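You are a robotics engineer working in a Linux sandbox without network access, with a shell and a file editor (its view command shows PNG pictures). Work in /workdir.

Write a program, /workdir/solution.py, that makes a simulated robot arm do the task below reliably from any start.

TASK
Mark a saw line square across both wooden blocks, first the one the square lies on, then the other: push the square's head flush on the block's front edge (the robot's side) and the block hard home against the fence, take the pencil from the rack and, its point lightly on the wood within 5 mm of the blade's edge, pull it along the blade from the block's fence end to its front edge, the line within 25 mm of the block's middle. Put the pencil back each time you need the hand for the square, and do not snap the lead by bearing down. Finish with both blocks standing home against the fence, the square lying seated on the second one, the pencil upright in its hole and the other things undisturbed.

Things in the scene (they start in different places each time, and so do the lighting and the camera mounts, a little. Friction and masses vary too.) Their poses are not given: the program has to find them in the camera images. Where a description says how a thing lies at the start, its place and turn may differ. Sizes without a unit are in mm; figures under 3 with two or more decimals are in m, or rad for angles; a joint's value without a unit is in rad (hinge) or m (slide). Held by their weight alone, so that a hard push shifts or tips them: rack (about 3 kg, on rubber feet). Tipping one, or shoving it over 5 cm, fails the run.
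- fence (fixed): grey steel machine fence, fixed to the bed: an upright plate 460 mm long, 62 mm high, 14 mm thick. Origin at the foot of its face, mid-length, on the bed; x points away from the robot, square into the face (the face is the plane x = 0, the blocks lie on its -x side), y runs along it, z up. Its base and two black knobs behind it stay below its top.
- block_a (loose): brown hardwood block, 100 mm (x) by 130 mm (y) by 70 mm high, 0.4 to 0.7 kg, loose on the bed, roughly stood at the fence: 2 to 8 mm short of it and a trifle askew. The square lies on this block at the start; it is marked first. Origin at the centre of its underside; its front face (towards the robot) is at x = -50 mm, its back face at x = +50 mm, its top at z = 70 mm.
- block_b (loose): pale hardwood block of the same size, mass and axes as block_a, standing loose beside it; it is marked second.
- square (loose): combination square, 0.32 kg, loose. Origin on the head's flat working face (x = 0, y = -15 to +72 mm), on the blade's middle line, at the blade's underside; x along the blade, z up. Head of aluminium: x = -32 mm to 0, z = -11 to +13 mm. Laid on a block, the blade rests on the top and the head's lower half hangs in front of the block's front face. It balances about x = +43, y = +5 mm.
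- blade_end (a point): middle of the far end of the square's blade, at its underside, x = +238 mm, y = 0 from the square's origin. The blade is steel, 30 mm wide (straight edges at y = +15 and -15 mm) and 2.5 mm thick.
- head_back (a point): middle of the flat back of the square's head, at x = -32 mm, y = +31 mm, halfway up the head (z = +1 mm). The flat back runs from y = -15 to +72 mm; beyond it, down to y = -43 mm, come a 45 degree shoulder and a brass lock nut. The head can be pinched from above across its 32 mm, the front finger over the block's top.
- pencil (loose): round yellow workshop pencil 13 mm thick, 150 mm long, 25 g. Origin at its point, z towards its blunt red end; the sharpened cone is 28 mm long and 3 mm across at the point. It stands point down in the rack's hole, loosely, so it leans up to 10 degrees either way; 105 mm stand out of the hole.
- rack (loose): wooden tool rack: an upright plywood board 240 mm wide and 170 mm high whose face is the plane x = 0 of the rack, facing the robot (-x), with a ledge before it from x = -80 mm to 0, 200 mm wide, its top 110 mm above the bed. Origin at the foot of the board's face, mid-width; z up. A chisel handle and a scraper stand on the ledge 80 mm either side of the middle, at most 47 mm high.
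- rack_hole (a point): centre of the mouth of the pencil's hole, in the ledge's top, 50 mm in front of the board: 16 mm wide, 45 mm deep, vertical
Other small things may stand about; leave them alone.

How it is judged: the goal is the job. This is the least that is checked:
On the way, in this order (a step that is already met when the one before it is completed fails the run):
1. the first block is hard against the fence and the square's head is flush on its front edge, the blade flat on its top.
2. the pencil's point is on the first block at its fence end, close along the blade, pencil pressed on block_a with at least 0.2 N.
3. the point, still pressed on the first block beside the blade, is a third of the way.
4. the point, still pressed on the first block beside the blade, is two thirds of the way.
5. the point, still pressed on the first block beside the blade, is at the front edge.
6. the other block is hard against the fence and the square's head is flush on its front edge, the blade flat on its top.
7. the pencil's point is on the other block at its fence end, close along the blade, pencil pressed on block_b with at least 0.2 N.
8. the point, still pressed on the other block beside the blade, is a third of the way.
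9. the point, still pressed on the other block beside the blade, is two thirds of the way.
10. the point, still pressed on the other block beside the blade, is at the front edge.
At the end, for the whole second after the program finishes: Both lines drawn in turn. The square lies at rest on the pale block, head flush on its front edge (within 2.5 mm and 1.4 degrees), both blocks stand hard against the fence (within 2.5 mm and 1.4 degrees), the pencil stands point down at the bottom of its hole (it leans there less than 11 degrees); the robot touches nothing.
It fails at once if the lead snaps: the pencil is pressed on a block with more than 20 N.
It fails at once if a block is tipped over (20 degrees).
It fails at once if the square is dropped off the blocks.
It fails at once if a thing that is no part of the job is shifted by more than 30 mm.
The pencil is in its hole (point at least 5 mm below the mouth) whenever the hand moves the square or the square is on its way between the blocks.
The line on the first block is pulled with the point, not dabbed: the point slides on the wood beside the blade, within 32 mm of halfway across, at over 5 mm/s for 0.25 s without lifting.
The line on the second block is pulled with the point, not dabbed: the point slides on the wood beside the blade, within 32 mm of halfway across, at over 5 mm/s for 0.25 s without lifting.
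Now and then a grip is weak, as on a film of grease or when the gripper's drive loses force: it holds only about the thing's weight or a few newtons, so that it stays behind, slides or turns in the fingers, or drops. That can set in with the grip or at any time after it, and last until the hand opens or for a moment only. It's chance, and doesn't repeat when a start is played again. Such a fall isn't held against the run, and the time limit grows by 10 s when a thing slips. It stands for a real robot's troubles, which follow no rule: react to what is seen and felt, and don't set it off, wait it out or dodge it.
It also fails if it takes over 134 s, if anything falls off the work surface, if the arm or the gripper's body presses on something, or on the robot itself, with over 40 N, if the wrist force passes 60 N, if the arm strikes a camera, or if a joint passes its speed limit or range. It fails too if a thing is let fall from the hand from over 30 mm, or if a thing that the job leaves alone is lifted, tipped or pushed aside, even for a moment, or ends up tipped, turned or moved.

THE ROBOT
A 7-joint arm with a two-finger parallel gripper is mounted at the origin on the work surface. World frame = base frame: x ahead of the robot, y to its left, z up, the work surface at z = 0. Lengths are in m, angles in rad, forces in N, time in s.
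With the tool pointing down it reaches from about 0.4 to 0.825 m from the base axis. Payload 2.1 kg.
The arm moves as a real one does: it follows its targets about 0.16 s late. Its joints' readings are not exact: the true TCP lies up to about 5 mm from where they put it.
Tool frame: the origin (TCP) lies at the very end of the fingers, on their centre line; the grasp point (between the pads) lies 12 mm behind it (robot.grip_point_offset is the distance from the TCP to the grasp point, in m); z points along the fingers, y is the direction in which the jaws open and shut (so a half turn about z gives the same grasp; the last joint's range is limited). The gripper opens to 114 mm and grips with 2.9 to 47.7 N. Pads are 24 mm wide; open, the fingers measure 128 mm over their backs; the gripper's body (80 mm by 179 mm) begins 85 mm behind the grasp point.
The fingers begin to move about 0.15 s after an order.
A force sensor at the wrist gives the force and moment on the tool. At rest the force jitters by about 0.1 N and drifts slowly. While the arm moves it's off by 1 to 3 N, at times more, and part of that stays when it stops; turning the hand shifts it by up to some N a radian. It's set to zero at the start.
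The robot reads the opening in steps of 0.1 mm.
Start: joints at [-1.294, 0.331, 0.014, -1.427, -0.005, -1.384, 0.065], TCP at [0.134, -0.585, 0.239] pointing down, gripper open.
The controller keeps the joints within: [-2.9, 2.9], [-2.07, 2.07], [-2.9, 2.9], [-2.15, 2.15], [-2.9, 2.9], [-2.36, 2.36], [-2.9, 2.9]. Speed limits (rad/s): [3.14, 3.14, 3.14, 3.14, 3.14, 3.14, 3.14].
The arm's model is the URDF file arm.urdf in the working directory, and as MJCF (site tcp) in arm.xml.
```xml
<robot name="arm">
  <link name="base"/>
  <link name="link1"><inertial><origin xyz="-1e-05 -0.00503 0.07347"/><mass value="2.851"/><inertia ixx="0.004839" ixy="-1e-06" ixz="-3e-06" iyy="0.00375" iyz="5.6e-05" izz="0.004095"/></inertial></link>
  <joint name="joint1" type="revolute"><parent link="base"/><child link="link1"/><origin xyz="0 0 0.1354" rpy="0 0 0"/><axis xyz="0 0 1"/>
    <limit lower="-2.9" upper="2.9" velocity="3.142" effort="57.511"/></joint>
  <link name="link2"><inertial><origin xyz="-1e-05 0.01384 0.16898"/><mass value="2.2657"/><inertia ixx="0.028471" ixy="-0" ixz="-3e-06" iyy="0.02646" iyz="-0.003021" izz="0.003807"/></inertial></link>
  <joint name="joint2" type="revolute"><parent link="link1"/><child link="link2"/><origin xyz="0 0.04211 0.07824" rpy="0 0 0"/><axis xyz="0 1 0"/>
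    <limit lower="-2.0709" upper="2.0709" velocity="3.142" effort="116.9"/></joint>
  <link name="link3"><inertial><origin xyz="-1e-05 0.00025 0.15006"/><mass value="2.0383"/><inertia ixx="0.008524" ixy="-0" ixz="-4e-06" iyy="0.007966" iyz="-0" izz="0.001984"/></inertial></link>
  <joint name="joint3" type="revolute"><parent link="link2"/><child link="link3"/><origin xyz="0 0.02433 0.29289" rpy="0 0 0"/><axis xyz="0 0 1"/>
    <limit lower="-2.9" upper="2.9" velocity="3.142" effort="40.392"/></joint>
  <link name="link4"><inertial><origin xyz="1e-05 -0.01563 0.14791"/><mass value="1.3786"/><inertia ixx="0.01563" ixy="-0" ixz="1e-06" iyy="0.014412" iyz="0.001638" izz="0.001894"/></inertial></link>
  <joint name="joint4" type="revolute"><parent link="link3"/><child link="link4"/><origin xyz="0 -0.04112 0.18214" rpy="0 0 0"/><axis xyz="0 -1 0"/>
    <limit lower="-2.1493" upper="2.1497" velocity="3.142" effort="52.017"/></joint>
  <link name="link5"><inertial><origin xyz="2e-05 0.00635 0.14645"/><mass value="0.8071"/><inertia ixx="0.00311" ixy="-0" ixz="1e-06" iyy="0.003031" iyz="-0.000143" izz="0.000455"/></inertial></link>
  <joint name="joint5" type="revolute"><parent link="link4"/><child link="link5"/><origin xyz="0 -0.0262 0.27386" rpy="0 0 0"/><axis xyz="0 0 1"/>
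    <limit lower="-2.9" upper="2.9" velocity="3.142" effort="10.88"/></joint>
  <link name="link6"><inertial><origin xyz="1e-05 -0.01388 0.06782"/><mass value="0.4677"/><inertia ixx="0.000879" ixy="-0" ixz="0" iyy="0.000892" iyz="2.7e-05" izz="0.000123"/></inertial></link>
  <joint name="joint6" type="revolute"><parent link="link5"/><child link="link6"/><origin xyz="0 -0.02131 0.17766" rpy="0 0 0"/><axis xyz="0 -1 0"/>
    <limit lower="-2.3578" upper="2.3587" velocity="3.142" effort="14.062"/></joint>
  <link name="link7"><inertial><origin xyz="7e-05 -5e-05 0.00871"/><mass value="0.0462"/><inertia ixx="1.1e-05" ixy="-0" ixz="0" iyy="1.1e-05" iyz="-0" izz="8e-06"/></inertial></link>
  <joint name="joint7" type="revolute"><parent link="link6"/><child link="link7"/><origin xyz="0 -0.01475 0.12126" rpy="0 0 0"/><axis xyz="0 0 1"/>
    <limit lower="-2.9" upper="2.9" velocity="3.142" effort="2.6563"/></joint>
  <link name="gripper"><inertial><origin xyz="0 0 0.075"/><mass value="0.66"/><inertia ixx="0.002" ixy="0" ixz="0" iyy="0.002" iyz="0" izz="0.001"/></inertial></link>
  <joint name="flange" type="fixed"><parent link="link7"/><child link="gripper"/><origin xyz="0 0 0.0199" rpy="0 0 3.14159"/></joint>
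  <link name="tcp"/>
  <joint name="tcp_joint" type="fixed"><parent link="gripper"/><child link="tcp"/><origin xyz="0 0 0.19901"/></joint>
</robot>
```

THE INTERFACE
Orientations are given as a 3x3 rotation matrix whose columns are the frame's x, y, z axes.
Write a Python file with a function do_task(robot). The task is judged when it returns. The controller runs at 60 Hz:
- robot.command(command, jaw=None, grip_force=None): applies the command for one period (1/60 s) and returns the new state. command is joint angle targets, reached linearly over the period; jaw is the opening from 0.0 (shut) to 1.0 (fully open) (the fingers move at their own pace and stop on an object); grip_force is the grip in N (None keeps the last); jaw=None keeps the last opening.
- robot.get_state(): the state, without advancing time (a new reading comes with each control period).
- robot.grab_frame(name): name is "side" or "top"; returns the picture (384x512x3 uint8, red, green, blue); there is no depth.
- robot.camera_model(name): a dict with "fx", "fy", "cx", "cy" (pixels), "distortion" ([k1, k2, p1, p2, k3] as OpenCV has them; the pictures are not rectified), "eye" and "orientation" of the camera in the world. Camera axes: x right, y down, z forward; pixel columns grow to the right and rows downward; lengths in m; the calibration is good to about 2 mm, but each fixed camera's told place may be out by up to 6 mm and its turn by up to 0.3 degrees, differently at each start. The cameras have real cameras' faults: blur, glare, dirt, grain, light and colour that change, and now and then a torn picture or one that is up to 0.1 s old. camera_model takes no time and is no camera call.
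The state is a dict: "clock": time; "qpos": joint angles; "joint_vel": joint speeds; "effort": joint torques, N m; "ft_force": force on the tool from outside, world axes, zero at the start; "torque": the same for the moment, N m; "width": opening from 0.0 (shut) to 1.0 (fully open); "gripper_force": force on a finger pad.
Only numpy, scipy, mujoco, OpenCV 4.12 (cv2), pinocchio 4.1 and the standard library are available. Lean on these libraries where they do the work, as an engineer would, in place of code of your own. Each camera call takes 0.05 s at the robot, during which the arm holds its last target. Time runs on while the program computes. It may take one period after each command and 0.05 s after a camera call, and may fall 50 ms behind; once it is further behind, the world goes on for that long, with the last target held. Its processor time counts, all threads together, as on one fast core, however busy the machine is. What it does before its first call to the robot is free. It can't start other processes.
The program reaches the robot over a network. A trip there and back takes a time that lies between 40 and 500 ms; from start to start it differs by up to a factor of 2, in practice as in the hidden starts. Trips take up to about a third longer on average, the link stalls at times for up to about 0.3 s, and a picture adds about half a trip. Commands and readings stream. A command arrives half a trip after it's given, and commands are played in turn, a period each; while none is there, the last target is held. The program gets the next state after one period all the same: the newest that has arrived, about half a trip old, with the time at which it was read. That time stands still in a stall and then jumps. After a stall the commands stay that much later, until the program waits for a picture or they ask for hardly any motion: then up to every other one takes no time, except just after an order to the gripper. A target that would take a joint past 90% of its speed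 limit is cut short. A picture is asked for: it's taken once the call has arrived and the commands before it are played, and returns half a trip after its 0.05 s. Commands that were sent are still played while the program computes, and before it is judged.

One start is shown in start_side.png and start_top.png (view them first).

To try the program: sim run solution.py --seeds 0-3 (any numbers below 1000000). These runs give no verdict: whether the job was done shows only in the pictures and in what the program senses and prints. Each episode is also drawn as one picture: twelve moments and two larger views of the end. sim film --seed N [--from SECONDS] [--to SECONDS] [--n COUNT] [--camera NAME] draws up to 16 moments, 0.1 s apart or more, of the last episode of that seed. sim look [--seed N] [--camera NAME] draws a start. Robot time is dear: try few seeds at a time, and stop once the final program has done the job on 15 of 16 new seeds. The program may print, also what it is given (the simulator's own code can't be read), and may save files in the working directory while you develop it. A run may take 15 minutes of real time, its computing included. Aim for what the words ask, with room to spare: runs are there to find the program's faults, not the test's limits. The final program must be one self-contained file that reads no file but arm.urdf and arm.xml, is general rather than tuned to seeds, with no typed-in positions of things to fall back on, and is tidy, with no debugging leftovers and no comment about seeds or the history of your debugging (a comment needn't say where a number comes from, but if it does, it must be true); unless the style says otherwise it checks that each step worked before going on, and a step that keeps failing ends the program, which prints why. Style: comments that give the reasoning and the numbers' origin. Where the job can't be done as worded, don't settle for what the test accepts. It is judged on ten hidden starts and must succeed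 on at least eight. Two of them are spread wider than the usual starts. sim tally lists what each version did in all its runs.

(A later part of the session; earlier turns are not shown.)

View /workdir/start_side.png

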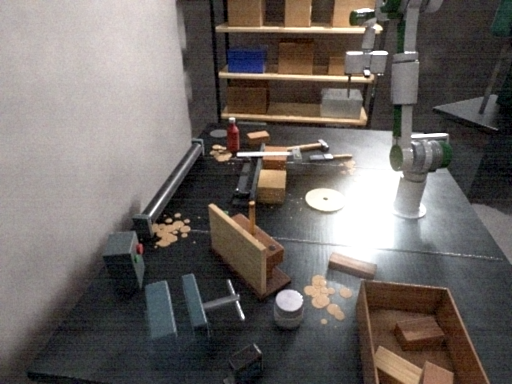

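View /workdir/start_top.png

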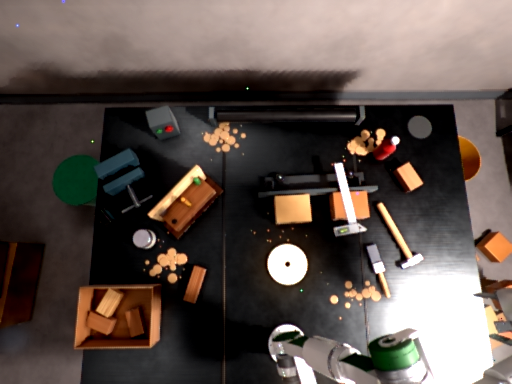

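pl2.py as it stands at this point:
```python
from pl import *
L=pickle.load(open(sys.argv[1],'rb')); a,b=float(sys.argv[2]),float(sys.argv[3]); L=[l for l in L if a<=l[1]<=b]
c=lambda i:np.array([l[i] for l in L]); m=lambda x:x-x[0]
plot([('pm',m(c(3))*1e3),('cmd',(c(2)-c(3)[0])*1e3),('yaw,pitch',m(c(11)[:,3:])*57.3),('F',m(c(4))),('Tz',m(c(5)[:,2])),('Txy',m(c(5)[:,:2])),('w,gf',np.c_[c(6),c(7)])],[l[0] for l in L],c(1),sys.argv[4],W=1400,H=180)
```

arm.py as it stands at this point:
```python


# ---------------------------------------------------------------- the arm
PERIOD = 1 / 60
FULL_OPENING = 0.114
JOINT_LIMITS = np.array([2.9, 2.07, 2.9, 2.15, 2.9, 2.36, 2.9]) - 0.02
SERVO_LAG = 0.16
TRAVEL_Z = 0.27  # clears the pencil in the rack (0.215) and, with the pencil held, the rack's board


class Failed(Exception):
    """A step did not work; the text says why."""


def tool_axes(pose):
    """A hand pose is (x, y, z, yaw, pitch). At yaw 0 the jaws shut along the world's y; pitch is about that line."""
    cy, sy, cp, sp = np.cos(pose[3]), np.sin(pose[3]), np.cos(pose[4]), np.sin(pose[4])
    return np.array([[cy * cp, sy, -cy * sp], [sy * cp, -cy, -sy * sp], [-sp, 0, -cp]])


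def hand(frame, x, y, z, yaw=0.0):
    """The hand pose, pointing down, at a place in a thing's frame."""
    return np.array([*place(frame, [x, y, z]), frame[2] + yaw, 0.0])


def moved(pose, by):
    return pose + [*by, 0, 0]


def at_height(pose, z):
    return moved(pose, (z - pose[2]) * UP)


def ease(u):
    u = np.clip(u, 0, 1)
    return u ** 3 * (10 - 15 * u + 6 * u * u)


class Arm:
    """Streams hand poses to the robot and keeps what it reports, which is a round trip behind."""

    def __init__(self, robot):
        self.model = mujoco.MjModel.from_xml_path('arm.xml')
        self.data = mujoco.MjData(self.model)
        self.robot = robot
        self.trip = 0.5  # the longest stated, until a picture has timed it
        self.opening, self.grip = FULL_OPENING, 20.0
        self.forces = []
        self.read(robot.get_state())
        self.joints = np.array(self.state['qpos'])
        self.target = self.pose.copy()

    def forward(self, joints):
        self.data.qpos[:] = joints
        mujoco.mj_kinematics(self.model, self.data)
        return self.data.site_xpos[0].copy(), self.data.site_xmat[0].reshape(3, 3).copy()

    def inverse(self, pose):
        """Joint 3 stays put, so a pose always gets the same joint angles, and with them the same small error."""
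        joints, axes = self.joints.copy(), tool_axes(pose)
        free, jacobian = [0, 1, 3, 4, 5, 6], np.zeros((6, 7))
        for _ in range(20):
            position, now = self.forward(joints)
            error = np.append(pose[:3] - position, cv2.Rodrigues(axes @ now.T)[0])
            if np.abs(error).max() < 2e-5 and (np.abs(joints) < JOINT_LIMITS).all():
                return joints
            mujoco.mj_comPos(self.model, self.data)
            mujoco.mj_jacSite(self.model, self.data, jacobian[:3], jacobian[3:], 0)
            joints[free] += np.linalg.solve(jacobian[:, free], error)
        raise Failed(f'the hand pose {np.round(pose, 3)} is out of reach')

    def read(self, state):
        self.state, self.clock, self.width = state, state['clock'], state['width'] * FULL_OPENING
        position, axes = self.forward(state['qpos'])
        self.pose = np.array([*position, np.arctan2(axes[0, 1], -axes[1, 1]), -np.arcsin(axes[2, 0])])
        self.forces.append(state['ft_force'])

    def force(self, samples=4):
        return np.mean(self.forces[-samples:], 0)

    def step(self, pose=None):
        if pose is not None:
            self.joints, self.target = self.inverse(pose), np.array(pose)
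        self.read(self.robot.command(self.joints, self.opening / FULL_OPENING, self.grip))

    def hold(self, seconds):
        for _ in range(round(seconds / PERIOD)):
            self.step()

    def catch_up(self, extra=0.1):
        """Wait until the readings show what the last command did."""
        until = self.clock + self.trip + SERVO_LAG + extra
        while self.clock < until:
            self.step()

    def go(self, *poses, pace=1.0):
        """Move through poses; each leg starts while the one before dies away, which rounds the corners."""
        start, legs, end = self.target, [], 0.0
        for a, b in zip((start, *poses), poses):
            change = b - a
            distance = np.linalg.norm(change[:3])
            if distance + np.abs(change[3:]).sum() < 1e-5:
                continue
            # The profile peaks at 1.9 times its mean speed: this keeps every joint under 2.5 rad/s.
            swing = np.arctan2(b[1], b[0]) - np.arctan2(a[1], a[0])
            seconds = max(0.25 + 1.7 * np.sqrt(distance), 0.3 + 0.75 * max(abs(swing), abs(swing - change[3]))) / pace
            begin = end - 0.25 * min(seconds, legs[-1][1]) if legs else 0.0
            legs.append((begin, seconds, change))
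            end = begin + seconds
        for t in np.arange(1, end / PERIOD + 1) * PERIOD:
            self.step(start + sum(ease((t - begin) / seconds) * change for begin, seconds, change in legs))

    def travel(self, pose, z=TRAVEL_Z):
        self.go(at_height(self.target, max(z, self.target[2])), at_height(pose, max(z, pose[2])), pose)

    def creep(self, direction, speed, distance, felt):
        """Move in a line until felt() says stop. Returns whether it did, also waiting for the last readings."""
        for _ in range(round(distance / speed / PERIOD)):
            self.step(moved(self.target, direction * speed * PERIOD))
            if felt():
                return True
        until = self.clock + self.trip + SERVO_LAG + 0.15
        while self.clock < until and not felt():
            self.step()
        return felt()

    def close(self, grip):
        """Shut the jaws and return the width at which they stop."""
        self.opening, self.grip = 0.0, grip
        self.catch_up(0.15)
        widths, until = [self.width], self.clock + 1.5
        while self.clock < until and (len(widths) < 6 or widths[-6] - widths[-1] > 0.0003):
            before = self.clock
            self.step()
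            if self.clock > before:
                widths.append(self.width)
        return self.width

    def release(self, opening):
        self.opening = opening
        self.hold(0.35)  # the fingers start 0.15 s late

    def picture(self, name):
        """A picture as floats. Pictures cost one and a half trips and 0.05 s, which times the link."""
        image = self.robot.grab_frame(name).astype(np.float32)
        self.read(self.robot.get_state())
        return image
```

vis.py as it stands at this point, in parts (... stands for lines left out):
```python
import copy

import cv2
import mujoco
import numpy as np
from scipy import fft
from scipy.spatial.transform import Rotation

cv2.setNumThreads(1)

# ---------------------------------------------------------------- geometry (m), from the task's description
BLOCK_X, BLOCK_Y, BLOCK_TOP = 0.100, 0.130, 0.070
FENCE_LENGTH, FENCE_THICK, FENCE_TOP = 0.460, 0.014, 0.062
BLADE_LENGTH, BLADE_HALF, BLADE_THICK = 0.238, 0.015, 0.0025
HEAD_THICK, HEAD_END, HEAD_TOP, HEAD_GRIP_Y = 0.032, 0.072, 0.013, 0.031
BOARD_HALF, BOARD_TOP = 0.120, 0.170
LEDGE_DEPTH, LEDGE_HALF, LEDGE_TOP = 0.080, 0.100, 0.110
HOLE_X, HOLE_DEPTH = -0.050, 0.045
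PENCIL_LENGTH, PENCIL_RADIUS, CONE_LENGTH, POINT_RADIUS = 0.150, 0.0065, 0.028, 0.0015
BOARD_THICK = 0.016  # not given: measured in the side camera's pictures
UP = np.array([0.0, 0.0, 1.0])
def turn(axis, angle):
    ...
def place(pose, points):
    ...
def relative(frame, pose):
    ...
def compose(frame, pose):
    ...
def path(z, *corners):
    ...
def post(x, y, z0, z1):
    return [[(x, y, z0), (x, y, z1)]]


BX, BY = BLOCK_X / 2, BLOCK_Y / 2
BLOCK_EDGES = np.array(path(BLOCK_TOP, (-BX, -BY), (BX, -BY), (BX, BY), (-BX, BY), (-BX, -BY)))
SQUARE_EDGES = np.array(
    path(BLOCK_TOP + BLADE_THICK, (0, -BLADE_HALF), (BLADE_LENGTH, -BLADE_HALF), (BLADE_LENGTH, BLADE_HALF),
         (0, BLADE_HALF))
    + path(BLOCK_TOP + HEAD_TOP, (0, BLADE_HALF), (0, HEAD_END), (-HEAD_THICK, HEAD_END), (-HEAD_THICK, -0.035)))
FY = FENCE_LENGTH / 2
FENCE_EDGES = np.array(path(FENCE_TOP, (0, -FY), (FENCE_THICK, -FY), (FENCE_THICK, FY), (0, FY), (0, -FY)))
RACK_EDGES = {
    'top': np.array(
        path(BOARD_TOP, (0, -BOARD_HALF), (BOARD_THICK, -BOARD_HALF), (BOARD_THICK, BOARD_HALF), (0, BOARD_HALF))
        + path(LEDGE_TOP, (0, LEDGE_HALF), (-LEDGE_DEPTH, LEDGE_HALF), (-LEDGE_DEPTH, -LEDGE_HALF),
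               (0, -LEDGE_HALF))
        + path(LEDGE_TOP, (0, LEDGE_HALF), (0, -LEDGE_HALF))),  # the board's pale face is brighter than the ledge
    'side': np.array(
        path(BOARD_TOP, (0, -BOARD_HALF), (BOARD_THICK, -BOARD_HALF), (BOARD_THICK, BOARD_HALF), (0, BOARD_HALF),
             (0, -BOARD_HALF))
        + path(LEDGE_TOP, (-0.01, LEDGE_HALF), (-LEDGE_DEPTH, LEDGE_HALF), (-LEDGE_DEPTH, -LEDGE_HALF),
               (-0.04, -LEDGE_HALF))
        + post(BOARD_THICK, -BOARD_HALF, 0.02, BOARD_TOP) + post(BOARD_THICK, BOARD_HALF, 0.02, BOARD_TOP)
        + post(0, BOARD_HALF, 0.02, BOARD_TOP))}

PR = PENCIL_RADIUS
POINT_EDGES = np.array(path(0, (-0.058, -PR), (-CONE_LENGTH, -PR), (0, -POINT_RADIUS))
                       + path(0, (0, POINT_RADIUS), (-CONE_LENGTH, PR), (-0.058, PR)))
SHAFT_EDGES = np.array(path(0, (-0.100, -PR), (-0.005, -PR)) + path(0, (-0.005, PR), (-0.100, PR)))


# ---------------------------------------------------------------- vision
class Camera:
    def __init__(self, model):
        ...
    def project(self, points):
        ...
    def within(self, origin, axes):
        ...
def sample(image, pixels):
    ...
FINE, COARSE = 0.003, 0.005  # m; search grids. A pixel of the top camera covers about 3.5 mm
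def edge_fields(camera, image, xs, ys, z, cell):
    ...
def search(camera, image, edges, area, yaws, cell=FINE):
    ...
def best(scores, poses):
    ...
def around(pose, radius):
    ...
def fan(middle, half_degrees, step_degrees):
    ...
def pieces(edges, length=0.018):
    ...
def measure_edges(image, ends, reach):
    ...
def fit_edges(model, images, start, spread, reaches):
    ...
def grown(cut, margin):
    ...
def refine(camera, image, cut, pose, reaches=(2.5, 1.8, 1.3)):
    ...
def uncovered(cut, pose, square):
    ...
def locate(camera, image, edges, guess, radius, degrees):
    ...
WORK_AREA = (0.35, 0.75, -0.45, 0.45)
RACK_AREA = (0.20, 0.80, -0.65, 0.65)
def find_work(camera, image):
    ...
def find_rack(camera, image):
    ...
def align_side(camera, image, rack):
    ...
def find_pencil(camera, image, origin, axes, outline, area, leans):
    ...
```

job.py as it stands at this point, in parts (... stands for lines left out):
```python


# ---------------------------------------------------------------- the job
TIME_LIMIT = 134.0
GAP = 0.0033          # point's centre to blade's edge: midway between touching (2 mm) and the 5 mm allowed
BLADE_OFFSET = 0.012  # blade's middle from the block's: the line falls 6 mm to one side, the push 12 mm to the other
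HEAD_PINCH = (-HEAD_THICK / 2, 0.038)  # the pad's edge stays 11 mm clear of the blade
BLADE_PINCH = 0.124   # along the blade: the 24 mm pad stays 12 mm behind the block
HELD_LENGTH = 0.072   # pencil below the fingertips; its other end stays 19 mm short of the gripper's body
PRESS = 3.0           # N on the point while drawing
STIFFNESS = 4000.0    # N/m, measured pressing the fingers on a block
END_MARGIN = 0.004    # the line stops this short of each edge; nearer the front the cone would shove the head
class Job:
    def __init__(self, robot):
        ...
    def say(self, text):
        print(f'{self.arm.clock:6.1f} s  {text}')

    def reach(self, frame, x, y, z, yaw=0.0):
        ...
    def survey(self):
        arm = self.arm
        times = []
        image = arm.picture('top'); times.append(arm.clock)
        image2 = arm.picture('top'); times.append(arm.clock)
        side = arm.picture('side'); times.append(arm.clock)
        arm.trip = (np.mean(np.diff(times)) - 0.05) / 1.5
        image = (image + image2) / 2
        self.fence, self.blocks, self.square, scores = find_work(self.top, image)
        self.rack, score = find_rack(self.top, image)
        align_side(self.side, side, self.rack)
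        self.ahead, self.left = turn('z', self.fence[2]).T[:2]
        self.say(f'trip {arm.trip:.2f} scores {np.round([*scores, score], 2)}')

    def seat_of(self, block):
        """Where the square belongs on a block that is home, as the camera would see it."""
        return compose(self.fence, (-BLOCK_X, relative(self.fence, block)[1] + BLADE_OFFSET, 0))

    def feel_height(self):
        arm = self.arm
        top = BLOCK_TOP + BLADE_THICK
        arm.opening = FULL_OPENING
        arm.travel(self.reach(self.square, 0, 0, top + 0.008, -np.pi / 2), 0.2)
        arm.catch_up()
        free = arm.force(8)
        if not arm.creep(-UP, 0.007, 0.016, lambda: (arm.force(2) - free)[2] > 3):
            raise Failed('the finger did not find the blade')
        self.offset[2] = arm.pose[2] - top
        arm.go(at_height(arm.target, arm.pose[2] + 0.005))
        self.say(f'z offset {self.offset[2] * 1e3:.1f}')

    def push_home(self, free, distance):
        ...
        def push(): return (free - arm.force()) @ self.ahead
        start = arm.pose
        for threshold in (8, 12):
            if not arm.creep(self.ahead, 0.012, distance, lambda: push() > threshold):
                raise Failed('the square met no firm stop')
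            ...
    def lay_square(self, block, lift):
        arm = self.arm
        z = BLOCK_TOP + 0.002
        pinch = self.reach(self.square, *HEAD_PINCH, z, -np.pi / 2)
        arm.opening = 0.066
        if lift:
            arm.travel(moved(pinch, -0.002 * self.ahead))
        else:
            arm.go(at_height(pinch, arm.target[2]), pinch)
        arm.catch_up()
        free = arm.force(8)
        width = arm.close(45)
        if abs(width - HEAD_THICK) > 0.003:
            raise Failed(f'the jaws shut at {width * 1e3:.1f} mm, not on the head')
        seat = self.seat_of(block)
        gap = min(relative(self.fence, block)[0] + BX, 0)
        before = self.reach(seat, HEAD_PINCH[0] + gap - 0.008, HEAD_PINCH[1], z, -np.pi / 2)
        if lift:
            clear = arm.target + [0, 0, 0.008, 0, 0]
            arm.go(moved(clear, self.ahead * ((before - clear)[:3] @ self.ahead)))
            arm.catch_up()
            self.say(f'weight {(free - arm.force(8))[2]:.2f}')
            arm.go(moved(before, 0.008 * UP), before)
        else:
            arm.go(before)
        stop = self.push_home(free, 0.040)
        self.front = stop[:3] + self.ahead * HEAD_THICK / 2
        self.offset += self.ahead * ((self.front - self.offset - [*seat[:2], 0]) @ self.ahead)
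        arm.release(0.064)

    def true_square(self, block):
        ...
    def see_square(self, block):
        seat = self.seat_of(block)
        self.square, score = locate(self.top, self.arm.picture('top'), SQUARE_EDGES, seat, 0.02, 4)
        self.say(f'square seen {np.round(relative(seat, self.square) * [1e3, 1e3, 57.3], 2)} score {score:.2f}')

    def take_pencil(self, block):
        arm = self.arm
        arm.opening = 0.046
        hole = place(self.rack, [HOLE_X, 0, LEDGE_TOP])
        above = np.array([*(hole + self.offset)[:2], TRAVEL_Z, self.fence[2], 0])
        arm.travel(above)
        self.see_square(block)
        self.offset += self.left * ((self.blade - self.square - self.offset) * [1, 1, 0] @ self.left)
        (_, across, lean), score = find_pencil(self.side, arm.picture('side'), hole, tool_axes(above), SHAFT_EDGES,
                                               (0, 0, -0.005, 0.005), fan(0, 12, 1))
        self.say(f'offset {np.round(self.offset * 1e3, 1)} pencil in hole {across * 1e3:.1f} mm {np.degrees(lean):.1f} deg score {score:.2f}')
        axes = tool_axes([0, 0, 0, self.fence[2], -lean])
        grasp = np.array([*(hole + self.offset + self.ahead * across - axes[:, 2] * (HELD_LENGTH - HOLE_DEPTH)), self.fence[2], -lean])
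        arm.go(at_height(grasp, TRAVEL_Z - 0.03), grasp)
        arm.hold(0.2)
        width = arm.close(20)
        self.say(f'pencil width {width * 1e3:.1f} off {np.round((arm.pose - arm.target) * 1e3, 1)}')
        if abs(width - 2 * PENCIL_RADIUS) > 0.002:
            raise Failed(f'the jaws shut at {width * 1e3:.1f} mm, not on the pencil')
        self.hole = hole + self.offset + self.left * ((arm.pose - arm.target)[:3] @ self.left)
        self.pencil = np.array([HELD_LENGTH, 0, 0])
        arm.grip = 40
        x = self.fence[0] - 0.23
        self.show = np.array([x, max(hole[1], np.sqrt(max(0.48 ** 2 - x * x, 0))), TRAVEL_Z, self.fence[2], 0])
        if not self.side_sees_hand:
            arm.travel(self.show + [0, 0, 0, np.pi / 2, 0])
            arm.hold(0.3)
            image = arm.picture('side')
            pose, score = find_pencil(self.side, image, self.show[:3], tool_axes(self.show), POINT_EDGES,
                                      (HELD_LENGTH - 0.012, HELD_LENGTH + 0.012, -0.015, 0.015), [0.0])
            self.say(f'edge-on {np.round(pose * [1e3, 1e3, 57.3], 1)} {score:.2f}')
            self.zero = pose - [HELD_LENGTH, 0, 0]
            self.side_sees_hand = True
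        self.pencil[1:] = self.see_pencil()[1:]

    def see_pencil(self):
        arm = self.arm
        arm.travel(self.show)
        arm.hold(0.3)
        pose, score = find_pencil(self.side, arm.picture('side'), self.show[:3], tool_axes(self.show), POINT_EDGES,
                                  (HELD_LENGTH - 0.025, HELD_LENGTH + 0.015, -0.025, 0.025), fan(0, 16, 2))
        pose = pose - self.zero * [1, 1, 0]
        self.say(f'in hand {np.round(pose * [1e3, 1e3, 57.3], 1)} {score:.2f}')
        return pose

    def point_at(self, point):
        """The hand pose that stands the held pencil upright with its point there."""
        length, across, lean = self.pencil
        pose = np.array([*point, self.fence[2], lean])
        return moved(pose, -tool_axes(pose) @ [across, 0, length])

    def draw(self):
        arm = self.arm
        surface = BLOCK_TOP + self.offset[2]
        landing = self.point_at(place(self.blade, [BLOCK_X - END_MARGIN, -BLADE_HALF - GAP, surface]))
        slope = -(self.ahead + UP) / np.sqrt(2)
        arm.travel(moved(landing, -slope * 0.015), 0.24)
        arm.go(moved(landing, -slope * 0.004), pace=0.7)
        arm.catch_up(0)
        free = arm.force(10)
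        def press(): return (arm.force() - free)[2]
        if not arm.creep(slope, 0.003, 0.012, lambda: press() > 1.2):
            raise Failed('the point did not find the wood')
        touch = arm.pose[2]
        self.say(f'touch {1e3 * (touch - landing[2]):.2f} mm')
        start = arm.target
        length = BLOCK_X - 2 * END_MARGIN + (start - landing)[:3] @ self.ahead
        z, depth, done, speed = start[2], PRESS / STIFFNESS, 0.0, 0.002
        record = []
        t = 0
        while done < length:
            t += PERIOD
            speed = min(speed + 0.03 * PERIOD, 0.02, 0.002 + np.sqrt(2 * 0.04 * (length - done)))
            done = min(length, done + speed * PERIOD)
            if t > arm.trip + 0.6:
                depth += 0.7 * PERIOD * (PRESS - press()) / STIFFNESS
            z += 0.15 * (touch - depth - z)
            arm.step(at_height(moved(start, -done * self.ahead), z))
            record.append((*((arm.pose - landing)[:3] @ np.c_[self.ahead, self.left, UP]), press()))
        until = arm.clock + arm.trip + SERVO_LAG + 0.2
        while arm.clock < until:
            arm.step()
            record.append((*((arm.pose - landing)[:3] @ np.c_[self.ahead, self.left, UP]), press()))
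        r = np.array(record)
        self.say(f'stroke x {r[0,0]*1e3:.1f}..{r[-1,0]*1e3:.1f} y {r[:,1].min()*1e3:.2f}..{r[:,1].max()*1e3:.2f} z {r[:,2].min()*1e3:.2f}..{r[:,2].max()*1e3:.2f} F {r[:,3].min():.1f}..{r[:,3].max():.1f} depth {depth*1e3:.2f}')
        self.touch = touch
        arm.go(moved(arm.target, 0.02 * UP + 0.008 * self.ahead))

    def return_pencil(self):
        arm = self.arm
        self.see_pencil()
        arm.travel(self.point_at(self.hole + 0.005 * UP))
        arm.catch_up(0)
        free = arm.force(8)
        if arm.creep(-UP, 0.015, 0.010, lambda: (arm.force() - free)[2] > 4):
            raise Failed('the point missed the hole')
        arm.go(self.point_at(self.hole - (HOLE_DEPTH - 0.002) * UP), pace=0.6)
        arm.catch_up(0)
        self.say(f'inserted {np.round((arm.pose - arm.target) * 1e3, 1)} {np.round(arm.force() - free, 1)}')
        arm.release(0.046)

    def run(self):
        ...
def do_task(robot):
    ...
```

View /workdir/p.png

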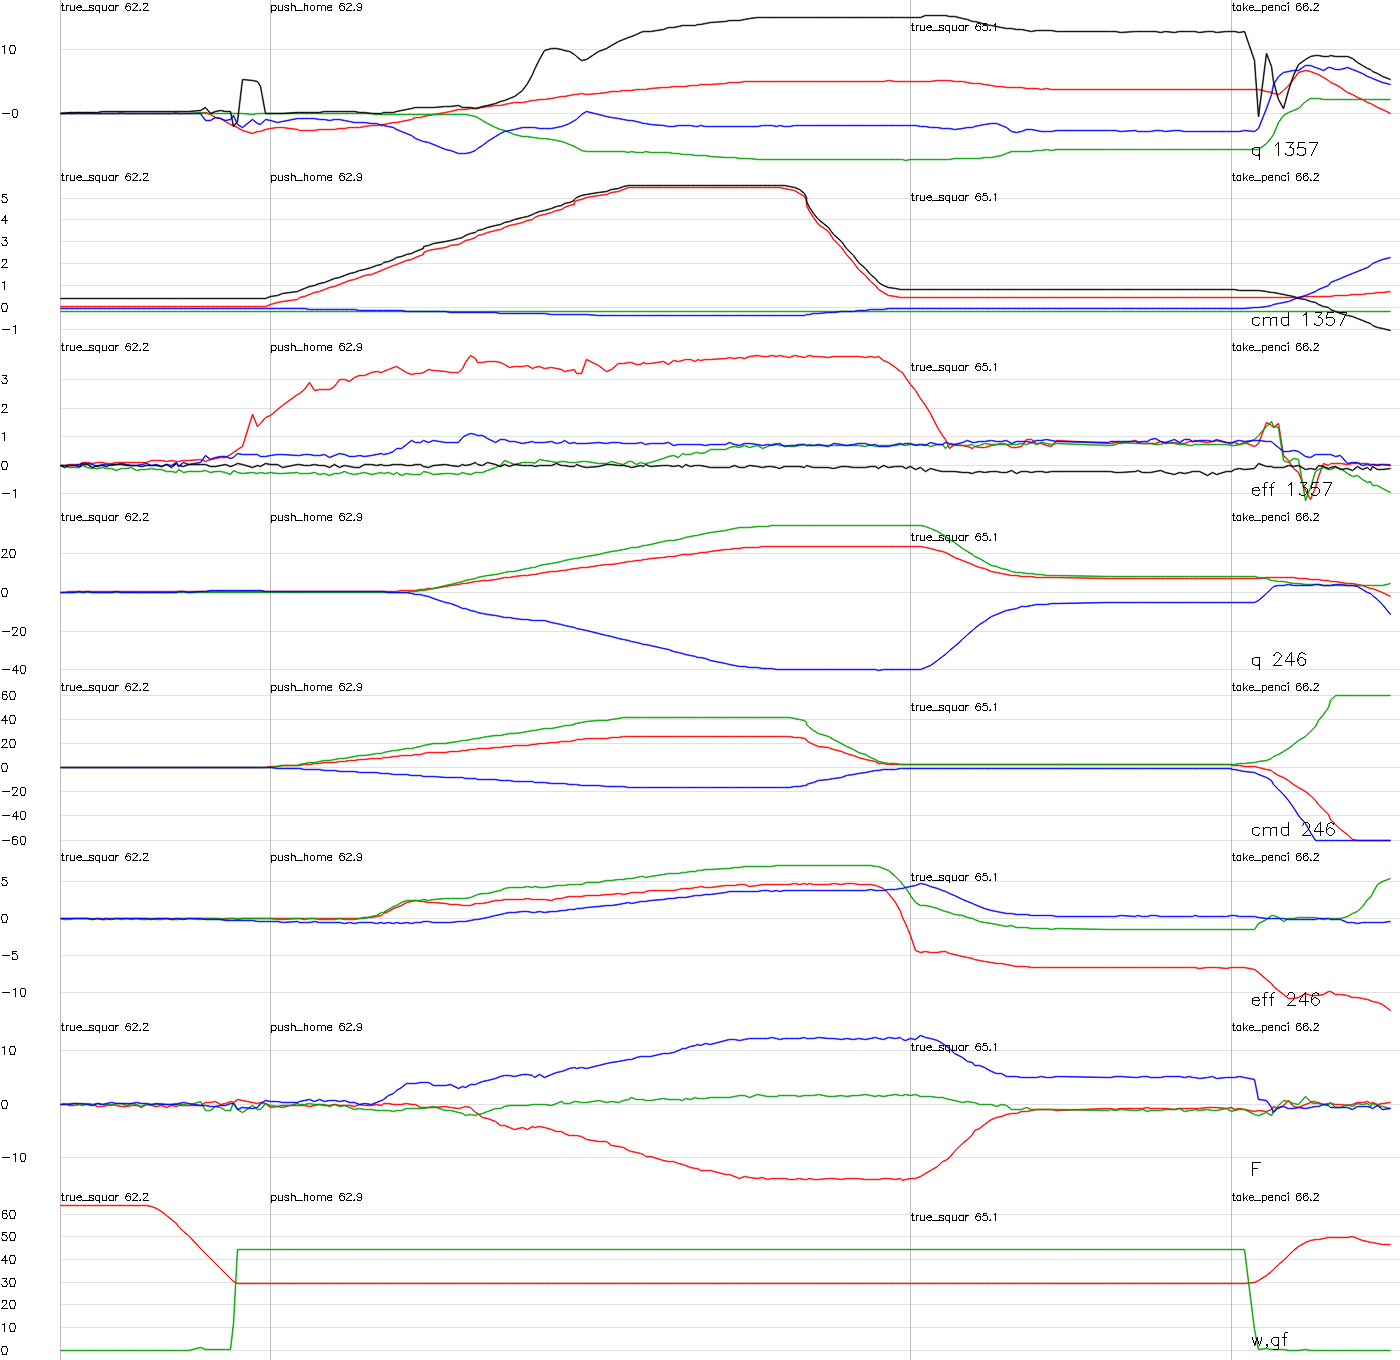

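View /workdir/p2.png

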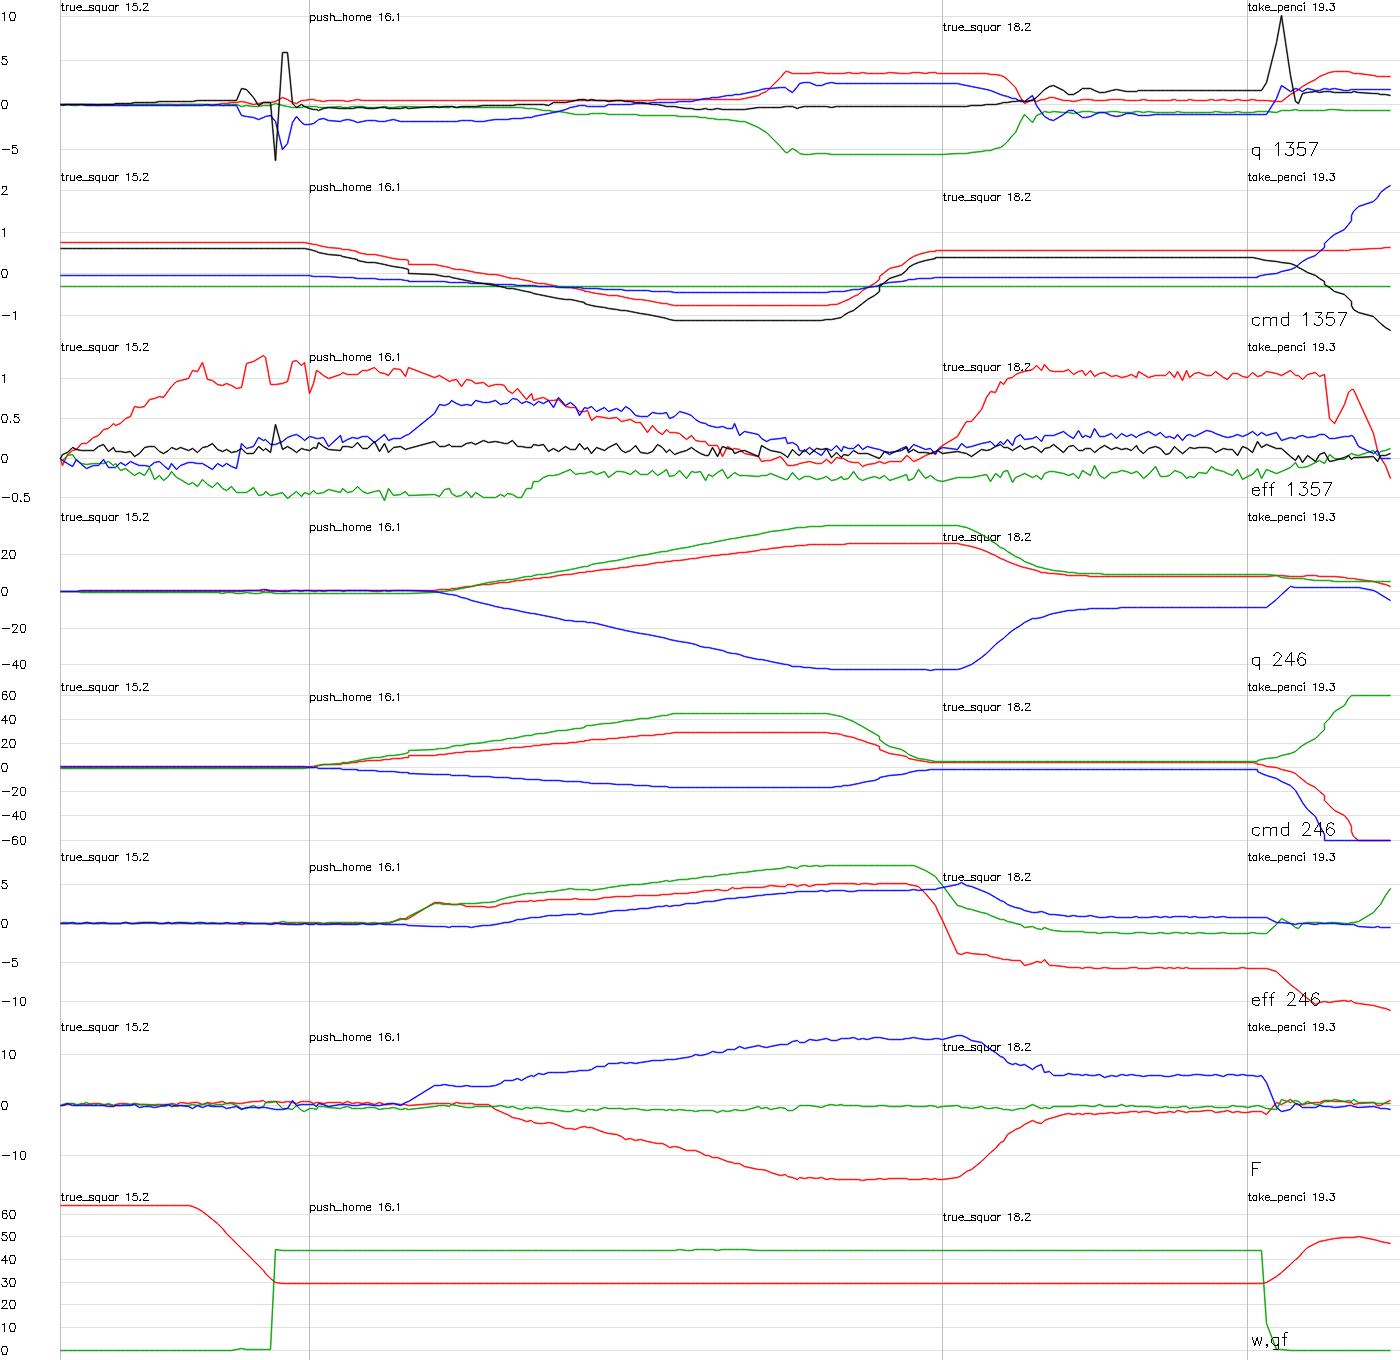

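```bash
cd /workdir; python pl2.py runs/s0.log 32.5 41 p.png; python pl2.py runs/s0.log 77 85.5 p2.png
```

View /workdir/p2.png

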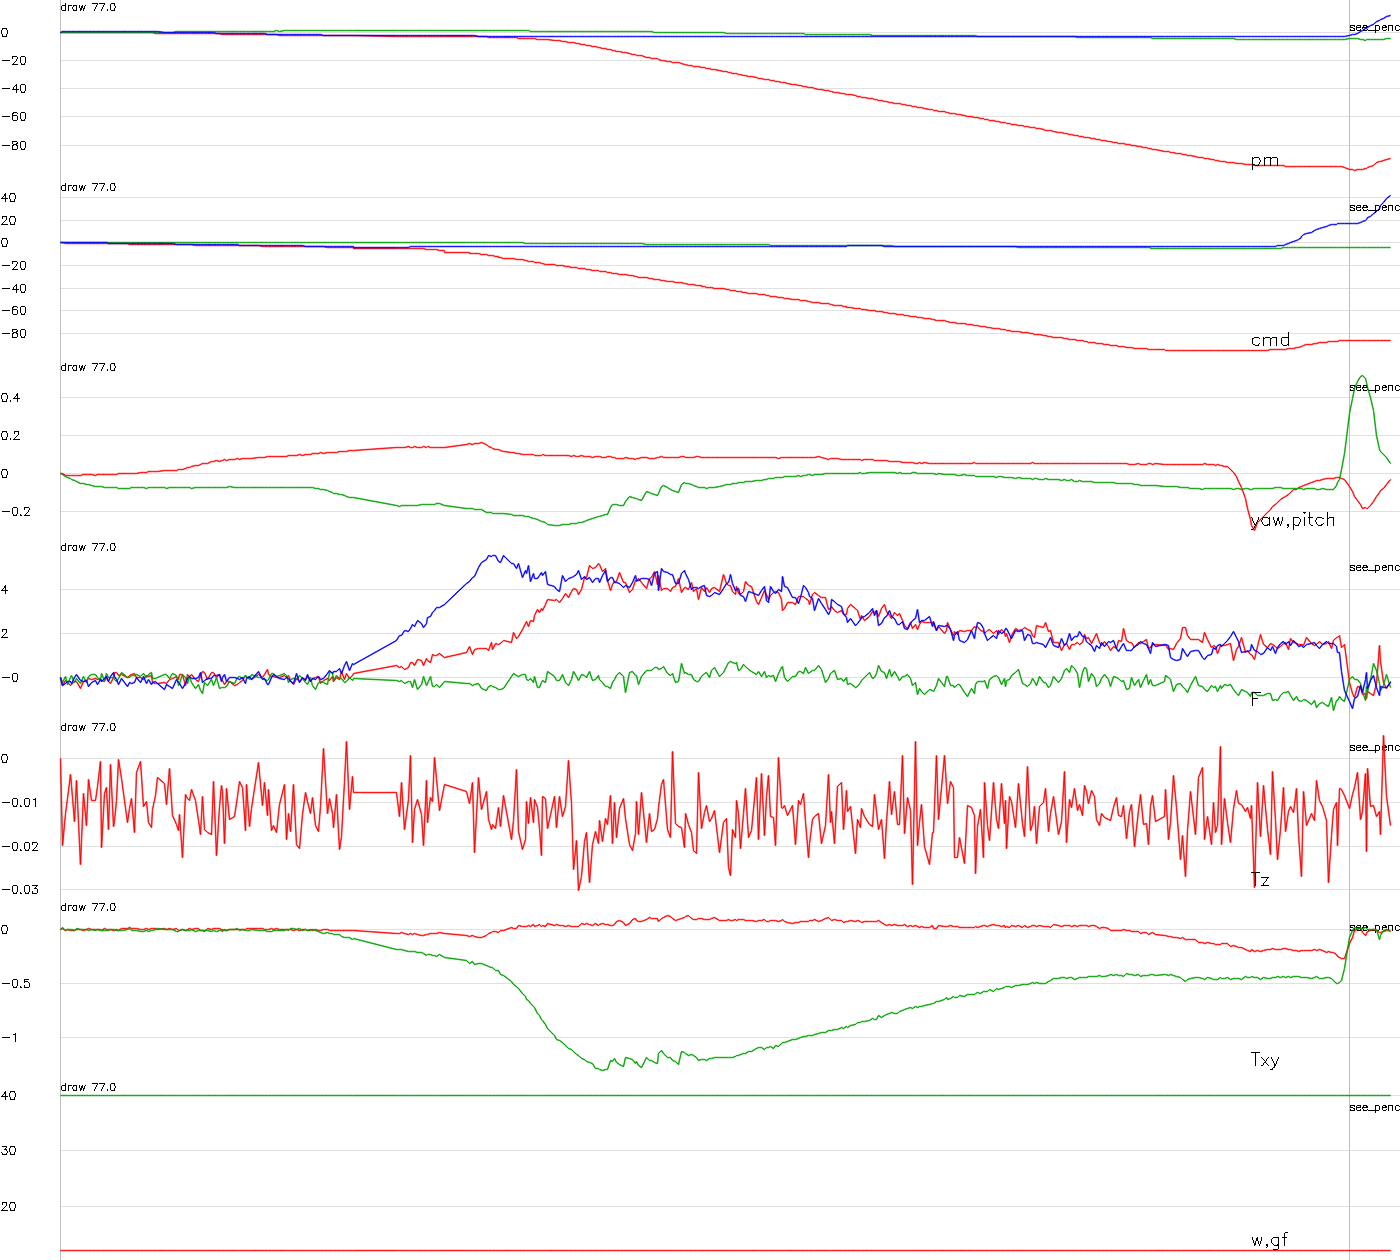

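```bash
cd /workdir; python - <<'E'
s=open('arm.py').read()
a=s.index('def tool_axes'); b=s.index('def at_height')
s=s[:a]+'''def hand(position, yaw, pitch=0.0, roll=0.0):
    """A hand pose. Without pitch and roll it points down; at yaw 0 the jaws shut along the world's y."""
    return np.array([*position, yaw, pitch, roll])


def tool_axes(pose):
    return Rotation.from_euler('ZYX', pose[3:]).as_matrix() * [1, -1, -1]


def moved(pose, by):
    return pose + [*by, 0, 0, 0]


'''+s[b:]
s=s.replace('''        self.pose = np.array([*position, np.arctan2(axes[0, 1], -axes[1, 1]), -np.arcsin(axes[2, 0])])
        self.forces.append(state['ft_force'])

    def force(self, samples=4):
        return np.mean(self.forces[-samples:], 0)
''','''        self.pose = hand(position, *Rotation.from_matrix(axes * [1, -1, -1]).as_euler('ZYX'))
        self.poses.append(self.pose)
        self.forces.append(state['ft_force'])

    def force(self, samples=4):
        return np.mean(self.forces[-samples:], 0)
''').replace("self.forces = []","self.poses, self.forces = [], []")
open('arm.py','w').write(s)
s=open('vis.py').read()
s=s.replace("(-0.058, -PR)","(-0.052, -PR)").replace("(-0.058, PR)","(-0.052, PR)").replace("from scipy import fft\n","from scipy import fft, special\n")
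open('vis.py','w').write(s)
E
cat > job.py <<'E'


# ---------------------------------------------------------------- the job
GAP = 0.0035          # point's centre to blade's edge: midway between the cone touching (2 mm) and the 5 mm allowed
BLADE_OFFSET = 0.012  # blade's middle from the block's: the line falls 6 mm to one side, the push 20 mm to the other
HEAD_PINCH = (-HEAD_THICK / 2, 0.036)  # the pad's edge stays 9 mm clear of the blade
HELD_LENGTH = 0.064   # pencil below the fingertips; its other end stays 11 mm short of the gripper's body
PRESS = 2.3           # N on the point while drawing
END_MARGIN = 0.0045   # the line stops this short of each edge; 2 mm from the front the cone would shove the head


class Job:
    def __init__(self, robot):
        self.arm = Arm(robot)
        self.top, self.side = Camera(robot.camera_model('top')), Camera(robot.camera_model('side'))
        self.offset = np.zeros(3)  # add to what the top camera sees to get the arm's coordinates; found by touch
        self.zero = None
        self.hole = None
        self.spread = 0.003

    def say(self, text):
        print(f'{self.arm.clock:6.1f} s  {text}')

    def reach(self, frame, x, y, z):
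        """The arm's coordinates for a place in the frame of a thing that the camera has seen."""
        return place(frame, [x, y, z]) + self.offset

    def survey(self):
        arm = self.arm
        times = []
        image = arm.picture('top'); times.append(arm.clock)
        image2 = arm.picture('top'); times.append(arm.clock)
        side = arm.picture('side'); times.append(arm.clock)
        arm.trip = (np.mean(np.diff(times)) - 0.05) / 1.5
        image = (image + image2) / 2
        self.fence, self.blocks, self.square, scores = find_work(self.top, image)
        self.rack, score = find_rack(self.top, image)
        align_side(self.side, side, self.rack)
        self.ahead, self.left = turn('z', self.fence[2]).T[:2]
        self.say(f'trip {arm.trip:.2f} scores {np.round([*scores, score], 2)}')

    def seat_of(self, block):
        """Where the square belongs on a block that is home, as the camera would see it."""
        return compose(self.fence, (-BLOCK_X, relative(self.fence, block)[1] + BLADE_OFFSET, 0))

    def feel_height(self):
        arm = self.arm
        top = BLOCK_TOP + BLADE_THICK
        arm.opening = FULL_OPENING
        arm.travel(hand(self.reach(self.square, 0, 0, top + 0.007), self.square[2] - np.pi / 2), 0.2)
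        arm.catch_up(0)
        free = arm.force(8)
        if not arm.creep(-UP, 0.007, 0.015, lambda: (arm.force(2) - free)[2] > 3):
            raise Failed('the finger did not find the blade')
        self.offset[2] = arm.pose[2] - top
        arm.go(at_height(arm.target, arm.pose[2] + 0.005))
        self.say(f'z offset {self.offset[2] * 1e3:.1f}')

    def lay_square(self, block, first):
        arm = self.arm
        z = BLOCK_TOP + 0.002
        pinch = hand(self.reach(self.square, *HEAD_PINCH, z), self.square[2] - np.pi / 2)
        arm.opening = 0.060
        if first:
            arm.go(at_height(pinch, arm.target[2]), pinch)
        else:
            arm.travel(moved(pinch, -0.001 * self.ahead))
        arm.catch_up(0)
        free = arm.force(8)
        width = arm.close(47)
        if abs(width - HEAD_THICK) > 0.003:
            raise Failed(f'the jaws shut at {width * 1e3:.1f} mm, not on the head')
        seat = self.seat_of(block)
        gap = np.clip(relative(self.fence, block)[0] + BX, -0.008, 0) - (0.012 if first else 0.007)
        down = hand(self.reach(seat, HEAD_PINCH[0] + gap, HEAD_PINCH[1], z), self.fence[2] - np.pi / 2)
        lift = 0.007 * UP
        back = min((down - arm.target)[:3] @ self.ahead, 0) * self.ahead
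        arm.go(moved(arm.target, lift + back))
        arm.catch_up(0.15)
        self.say(f'weight {(free - arm.force(8))[2]:.2f}')
        arm.go(moved(down, lift), down)
        arm.hold(0.15)
        arm.release(0.060)
        return compose(seat, (gap, 0, 0))

    def push_home(self, square, block):
        arm = self.arm
        start = hand(self.reach(square, -HEAD_THICK - 0.006, 0.009, BLOCK_TOP - 0.003), self.fence[2] - np.pi / 2,
                     roll=np.radians(12))
        finger = tool_axes(start) @ [0, arm.opening / 2, 0]
        start = moved(start, -finger)
        arm.go(moved(start, self.left * ((arm.target - start)[:3] @ self.left)), start, pace=0.8)
        arm.catch_up(0)
        free, begun = arm.force(8), len(arm.poses)
        def push(): return (free - arm.force()) @ self.ahead
        direction = self.ahead + 0.15 * UP
        if not arm.creep(direction, 0.016, 0.055, lambda: push() > 11):
            raise Failed('the square met no firm stop')
        first = arm.pose
        arm.catch_up(0)
        stop = arm.pose
        self.say(f'pushed {(stop - start)[:3] @ self.ahead * 1e3:.1f} mm, last {(stop - first)[:3] @ self.ahead * 1e3:.1f}, {push():.1f} N, {np.round(arm.force() - free, 1)}')
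        self.front = stop[:3] + tool_axes(stop) @ [0, arm.opening / 2, 0] + self.ahead * HEAD_THICK
        self.offset += self.ahead * ((self.front - self.reach(self.seat_of(block), 0, 0, 0)) @ self.ahead)
        arm.go(moved(arm.target, self.ahead * ((stop - arm.target)[:3] @ self.ahead - 0.010)), pace=1.3)

    def see_square(self, block):
        seat = self.seat_of(block)
        self.square, score = locate(self.top, self.arm.picture('top'), SQUARE_EDGES, seat, 0.02, 4)
        self.say(f'square seen {np.round(relative(seat, self.square) * [1e3, 1e3, 57.3], 2)} score {score:.2f}')

    def take_pencil(self, block):
        arm = self.arm
        hole = place(self.rack, [HOLE_X, 0, LEDGE_TOP])
        mouth = hole + self.offset if self.hole is None else self.hole
        above = at_height(hand(mouth, self.fence[2]), TRAVEL_Z)
        arm.travel(above)
        arm.opening = 0.046
        self.see_square(block)
        (_, across, lean), score = find_pencil(self.side, arm.picture('side'), hole, tool_axes(above), SHAFT_EDGES,
                                               (0, 0, -0.005, 0.005), fan(0, 12, 1))
        self.say(f'offset {np.round(self.offset * 1e3, 1)} pencil in hole {across * 1e3:.1f} mm {np.degrees(lean):.1f} deg score {score:.2f}')
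        grasp = hand(mouth, self.fence[2], -lean)
        grasp = moved(grasp, -tool_axes(grasp)[:, 2] * (HELD_LENGTH - HOLE_DEPTH))
        arm.go(at_height(grasp, TRAVEL_Z - 0.03), grasp)
        arm.hold(0.1)
        width = arm.close(15)
        self.say(f'pencil width {width * 1e3:.1f} off {np.round((arm.pose - arm.target) * 1e3, 1)}')
        if abs(width - 2 * PENCIL_RADIUS) > 0.002:
            raise Failed(f'the jaws shut at {width * 1e3:.1f} mm, not on the pencil')
        pulled = (arm.pose - arm.target)[:3] @ self.left
        pulled += np.clip(pulled, -0.0015, 0.0015)
        arm.grip = 47
        x = self.fence[0] - 0.23
        self.show = hand([x, max(hole[1], np.sqrt(max(0.48 ** 2 - x * x, 0))), TRAVEL_Z], self.fence[2])
        arm.go(moved(grasp, pulled * self.left + 0.004 * UP), at_height(moved(grasp, pulled * self.left), TRAVEL_Z),
               self.show + [0, 0, 0, np.pi / 2 * (self.zero is None), 0, 0])
        if self.zero is None:
            self.offset += pulled * self.left
            arm.hold(0.3)
            image = arm.picture('side')
            pose, score = find_pencil(self.side, image, self.show[:3], tool_axes(self.show), POINT_EDGES,
                                      (HELD_LENGTH - 0.012, HELD_LENGTH + 0.012, -0.015, 0.015), [0.0])
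            self.say(f'edge-on {np.round(pose * [1e3, 1e3, 57.3], 1)} {score:.2f}')
            self.zero = pose - [HELD_LENGTH, 0, 0]
        self.pencil = self.see_pencil()
        self.pencil[0] = HELD_LENGTH
        self.hole = mouth + pulled * self.left + self.ahead * (self.pencil[1] - HOLE_DEPTH * self.pencil[2])

    def see_pencil(self):
        arm = self.arm
        arm.travel(self.show)
        arm.hold(0.3)
        pose, score = find_pencil(self.side, arm.picture('side'), self.show[:3], tool_axes(self.show), POINT_EDGES,
                                  (HELD_LENGTH - 0.025, HELD_LENGTH + 0.015, -0.025, 0.025), fan(0, 16, 2))
        pose = pose - self.zero * [1, 1, 0]
        self.say(f'in hand {np.round(pose * [1e3, 1e3, 57.3], 1)} {score:.2f}')
        return pose

    def point_at(self, point):
        """The hand pose that stands the held pencil upright with its point there."""
        length, across, lean = self.pencil
        pose = hand(point, self.fence[2], lean)
        return moved(pose, -tool_axes(pose) @ [across, 0, length])

    def point(self, pose):
        return pose[:3] + tool_axes(pose) @ [self.pencil[1], 0, self.pencil[0]]

    def tap(self, spot, free):
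        arm = self.arm
        high, low = self.point_at(spot + 0.003 * UP), self.point_at(spot - 0.0012 * UP)
        arm.go(high, low)
        arm.hold(0.3)
        until = arm.clock + arm.trip + SERVO_LAG + 0.05
        begun = len(arm.poses) - 3
        arm.go(high, pace=1.3)
        while arm.clock < until:
            arm.step()
        points = np.array([self.point(p) for p in arm.poses[begun:]])
        press = np.convolve((np.array(arm.forces[begun:]) - free)[:, 2], np.ones(4) / 4, 'same')
        k = press.argmax() if press.max() > 1.5 else points[:, 2].argmin()
        self.say(f'  tap y {(points[k] - self.origin) @ self.left * 1e3:.2f} (cmd {(spot - self.origin) @ self.left * 1e3:.2f}) z {(points[:, 2].min() - spot[2]) * 1e3:.2f} F {press.max():.1f}')
        return press.max() > 1.5, points[k]

    def feel_edge(self):
        arm = self.arm
        edge = self.reach(self.square, BX, -BLADE_HALF - POINT_RADIUS, BLOCK_TOP + BLADE_THICK)
        edge += self.ahead * ((self.front - edge) @ self.ahead + BX)
        self.origin = edge
        on = edge + 0.010 * self.left
        arm.travel(self.point_at(on + 0.002 * UP), 0.24)
        arm.catch_up(0.05)
        free = arm.force(6)
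        if not arm.creep(-UP, 0.0025, 0.008, lambda: (arm.force() - free)[2] > 1.2):
            raise Failed('the point did not find the blade')
        self.say(f'blade at {(self.point(arm.pose)[2] - edge[2]) * 1e3:.2f}')
        edge[2] = self.point(arm.pose)[2]
        arm.go(moved(arm.target, (arm.pose[2] + 0.003 - arm.target[2]) * UP))
        off, on = -np.inf, np.inf
        for _ in range(8):
            if on - off < 0.0013:
                break
            if np.isfinite(on - off):
                y = (on + off) / 2
            else:
                y = 0 if off == -on else (on - self.spread if np.isfinite(on) else off + self.spread)
            hit, where = self.tap(edge + y * self.left, free)
            if hit:
                on = (where - edge) @ self.left
            else:
                off = (where - edge) @ self.left
        else:
            raise Failed('the taps did not find the edge of the blade')
        self.offset += self.left * (on + off) / 2
        self.say(f'edge {(on + off) / 2 * 1e3:.2f} offset y {self.offset @ self.left * 1e3:.2f}')
        self.spread = 0.0011
        return edge + ((on + off) / 2 + POINT_RADIUS) * self.left - BLADE_THICK * UP

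    def draw(self, edge):
        arm = self.arm
        length = BLOCK_X - 2 * END_MARGIN
        start = edge - GAP * self.left + length / 2 * self.ahead
        slope = -(self.ahead + UP) / np.sqrt(2)
        arm.go(self.point_at(start - slope * 0.010))
        arm.go(self.point_at(start - slope * 0.0025), pace=0.7)
        arm.hold(0.1)
        begun = len(arm.poses)
        for _ in range(round((arm.trip + SERVO_LAG) / PERIOD)):
            arm.step(moved(arm.target, slope * 0.002 * PERIOD))
        free = arm.force(10)
        def press(): return (arm.force() - free)[2]
        if not arm.creep(slope, 0.002, 0.004, lambda: press() > 0.8):
            raise Failed('the point did not find the wood')
        touch = self.point(arm.pose)
        self.say(f'touch {np.round(1e3 * (touch - start) @ np.c_[self.ahead, self.left, UP], 2)} mm')
        done = (start - self.point(arm.target)) @ self.ahead
        z, wanted, speed, t = self.point(arm.target)[2], touch[2] - 0.0006, 0.0015, 0.0
        begun = len(arm.poses)
        while done < length:
            t += PERIOD
            speed = min(speed + 0.03 * PERIOD, 0.022, 0.003 + np.sqrt(2 * 0.04 * (length - done)))
            done = min(length, done + speed * PERIOD)
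            if t > arm.trip + 0.5:
                wanted -= 0.0003 * PERIOD * (PRESS - press())
            z += 0.15 * (wanted - z)
            arm.step(self.point_at([*(start - done * self.ahead)[:2], z]))
        arm.hold(0.3)
        until = arm.clock + arm.trip
        arm.go(moved(arm.target, 0.02 * UP + 0.012 * self.ahead))
        r = np.array([[*((self.point(p) - start) @ np.c_[self.ahead, self.left, UP]), f[2] - free[2]] for p, f in zip(arm.poses[begun:], arm.forces[begun:])])
        r = r[:np.argmax(r[:, 0] < -length + 0.002) or None]
        self.say(f'stroke x {r[0,0]*1e3:.1f}..{r[-1,0]*1e3:.1f} y {r[:,1].min()*1e3:.2f}..{r[:,1].max()*1e3:.2f} z {r[:,2].min()*1e3:.2f}..{r[:,2].max()*1e3:.2f} F {r[:,3].min():.1f}..{r[:,3].max():.1f} depth {(touch[2]-wanted)*1e3:.2f}')

    def return_pencil(self, block):
        arm = self.arm
        self.pencil[1:] = self.see_pencil()[1:]
        self.see_square(block)
        arm.travel(self.point_at(self.hole + 0.004 * UP))
        arm.catch_up(0)
        free = arm.force(8)
        if arm.creep(-UP, 0.018, 0.009, lambda: (arm.force() - free)[2] > 4):
            raise Failed('the point missed the hole')
        arm.go(self.point_at(self.hole - (HOLE_DEPTH - 0.002) * UP), pace=0.7)
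        arm.catch_up(0)
        self.say(f'inserted {np.round((arm.pose - arm.target) * 1e3, 1)} {np.round(arm.force() - free, 1)}')
        arm.release(0.046)

    def run(self):
        self.survey()
        self.feel_height()
        for i, block in enumerate(self.blocks):
            self.push_home(self.lay_square(block, i == 0), block)
            self.take_pencil(block)
            self.draw(self.feel_edge())
            self.return_pencil(block)
        self.arm.go(at_height(self.arm.target, TRAVEL_Z))


def do_task(robot):
    try:
        Job(robot).run()
    except Failed as reason:
        print('Stopped:', reason)
E
python -c "
exec(open('vis.py').read()+open('arm.py').read())
print(tool_axes(hand([0,0,0],-np.pi/2,roll=.2)).round(2))"
```

```text
[[ 0.   -0.98  0.2 ]
 [-1.   -0.    0.  ]
 [ 0.   -0.2  -0.98]]
```

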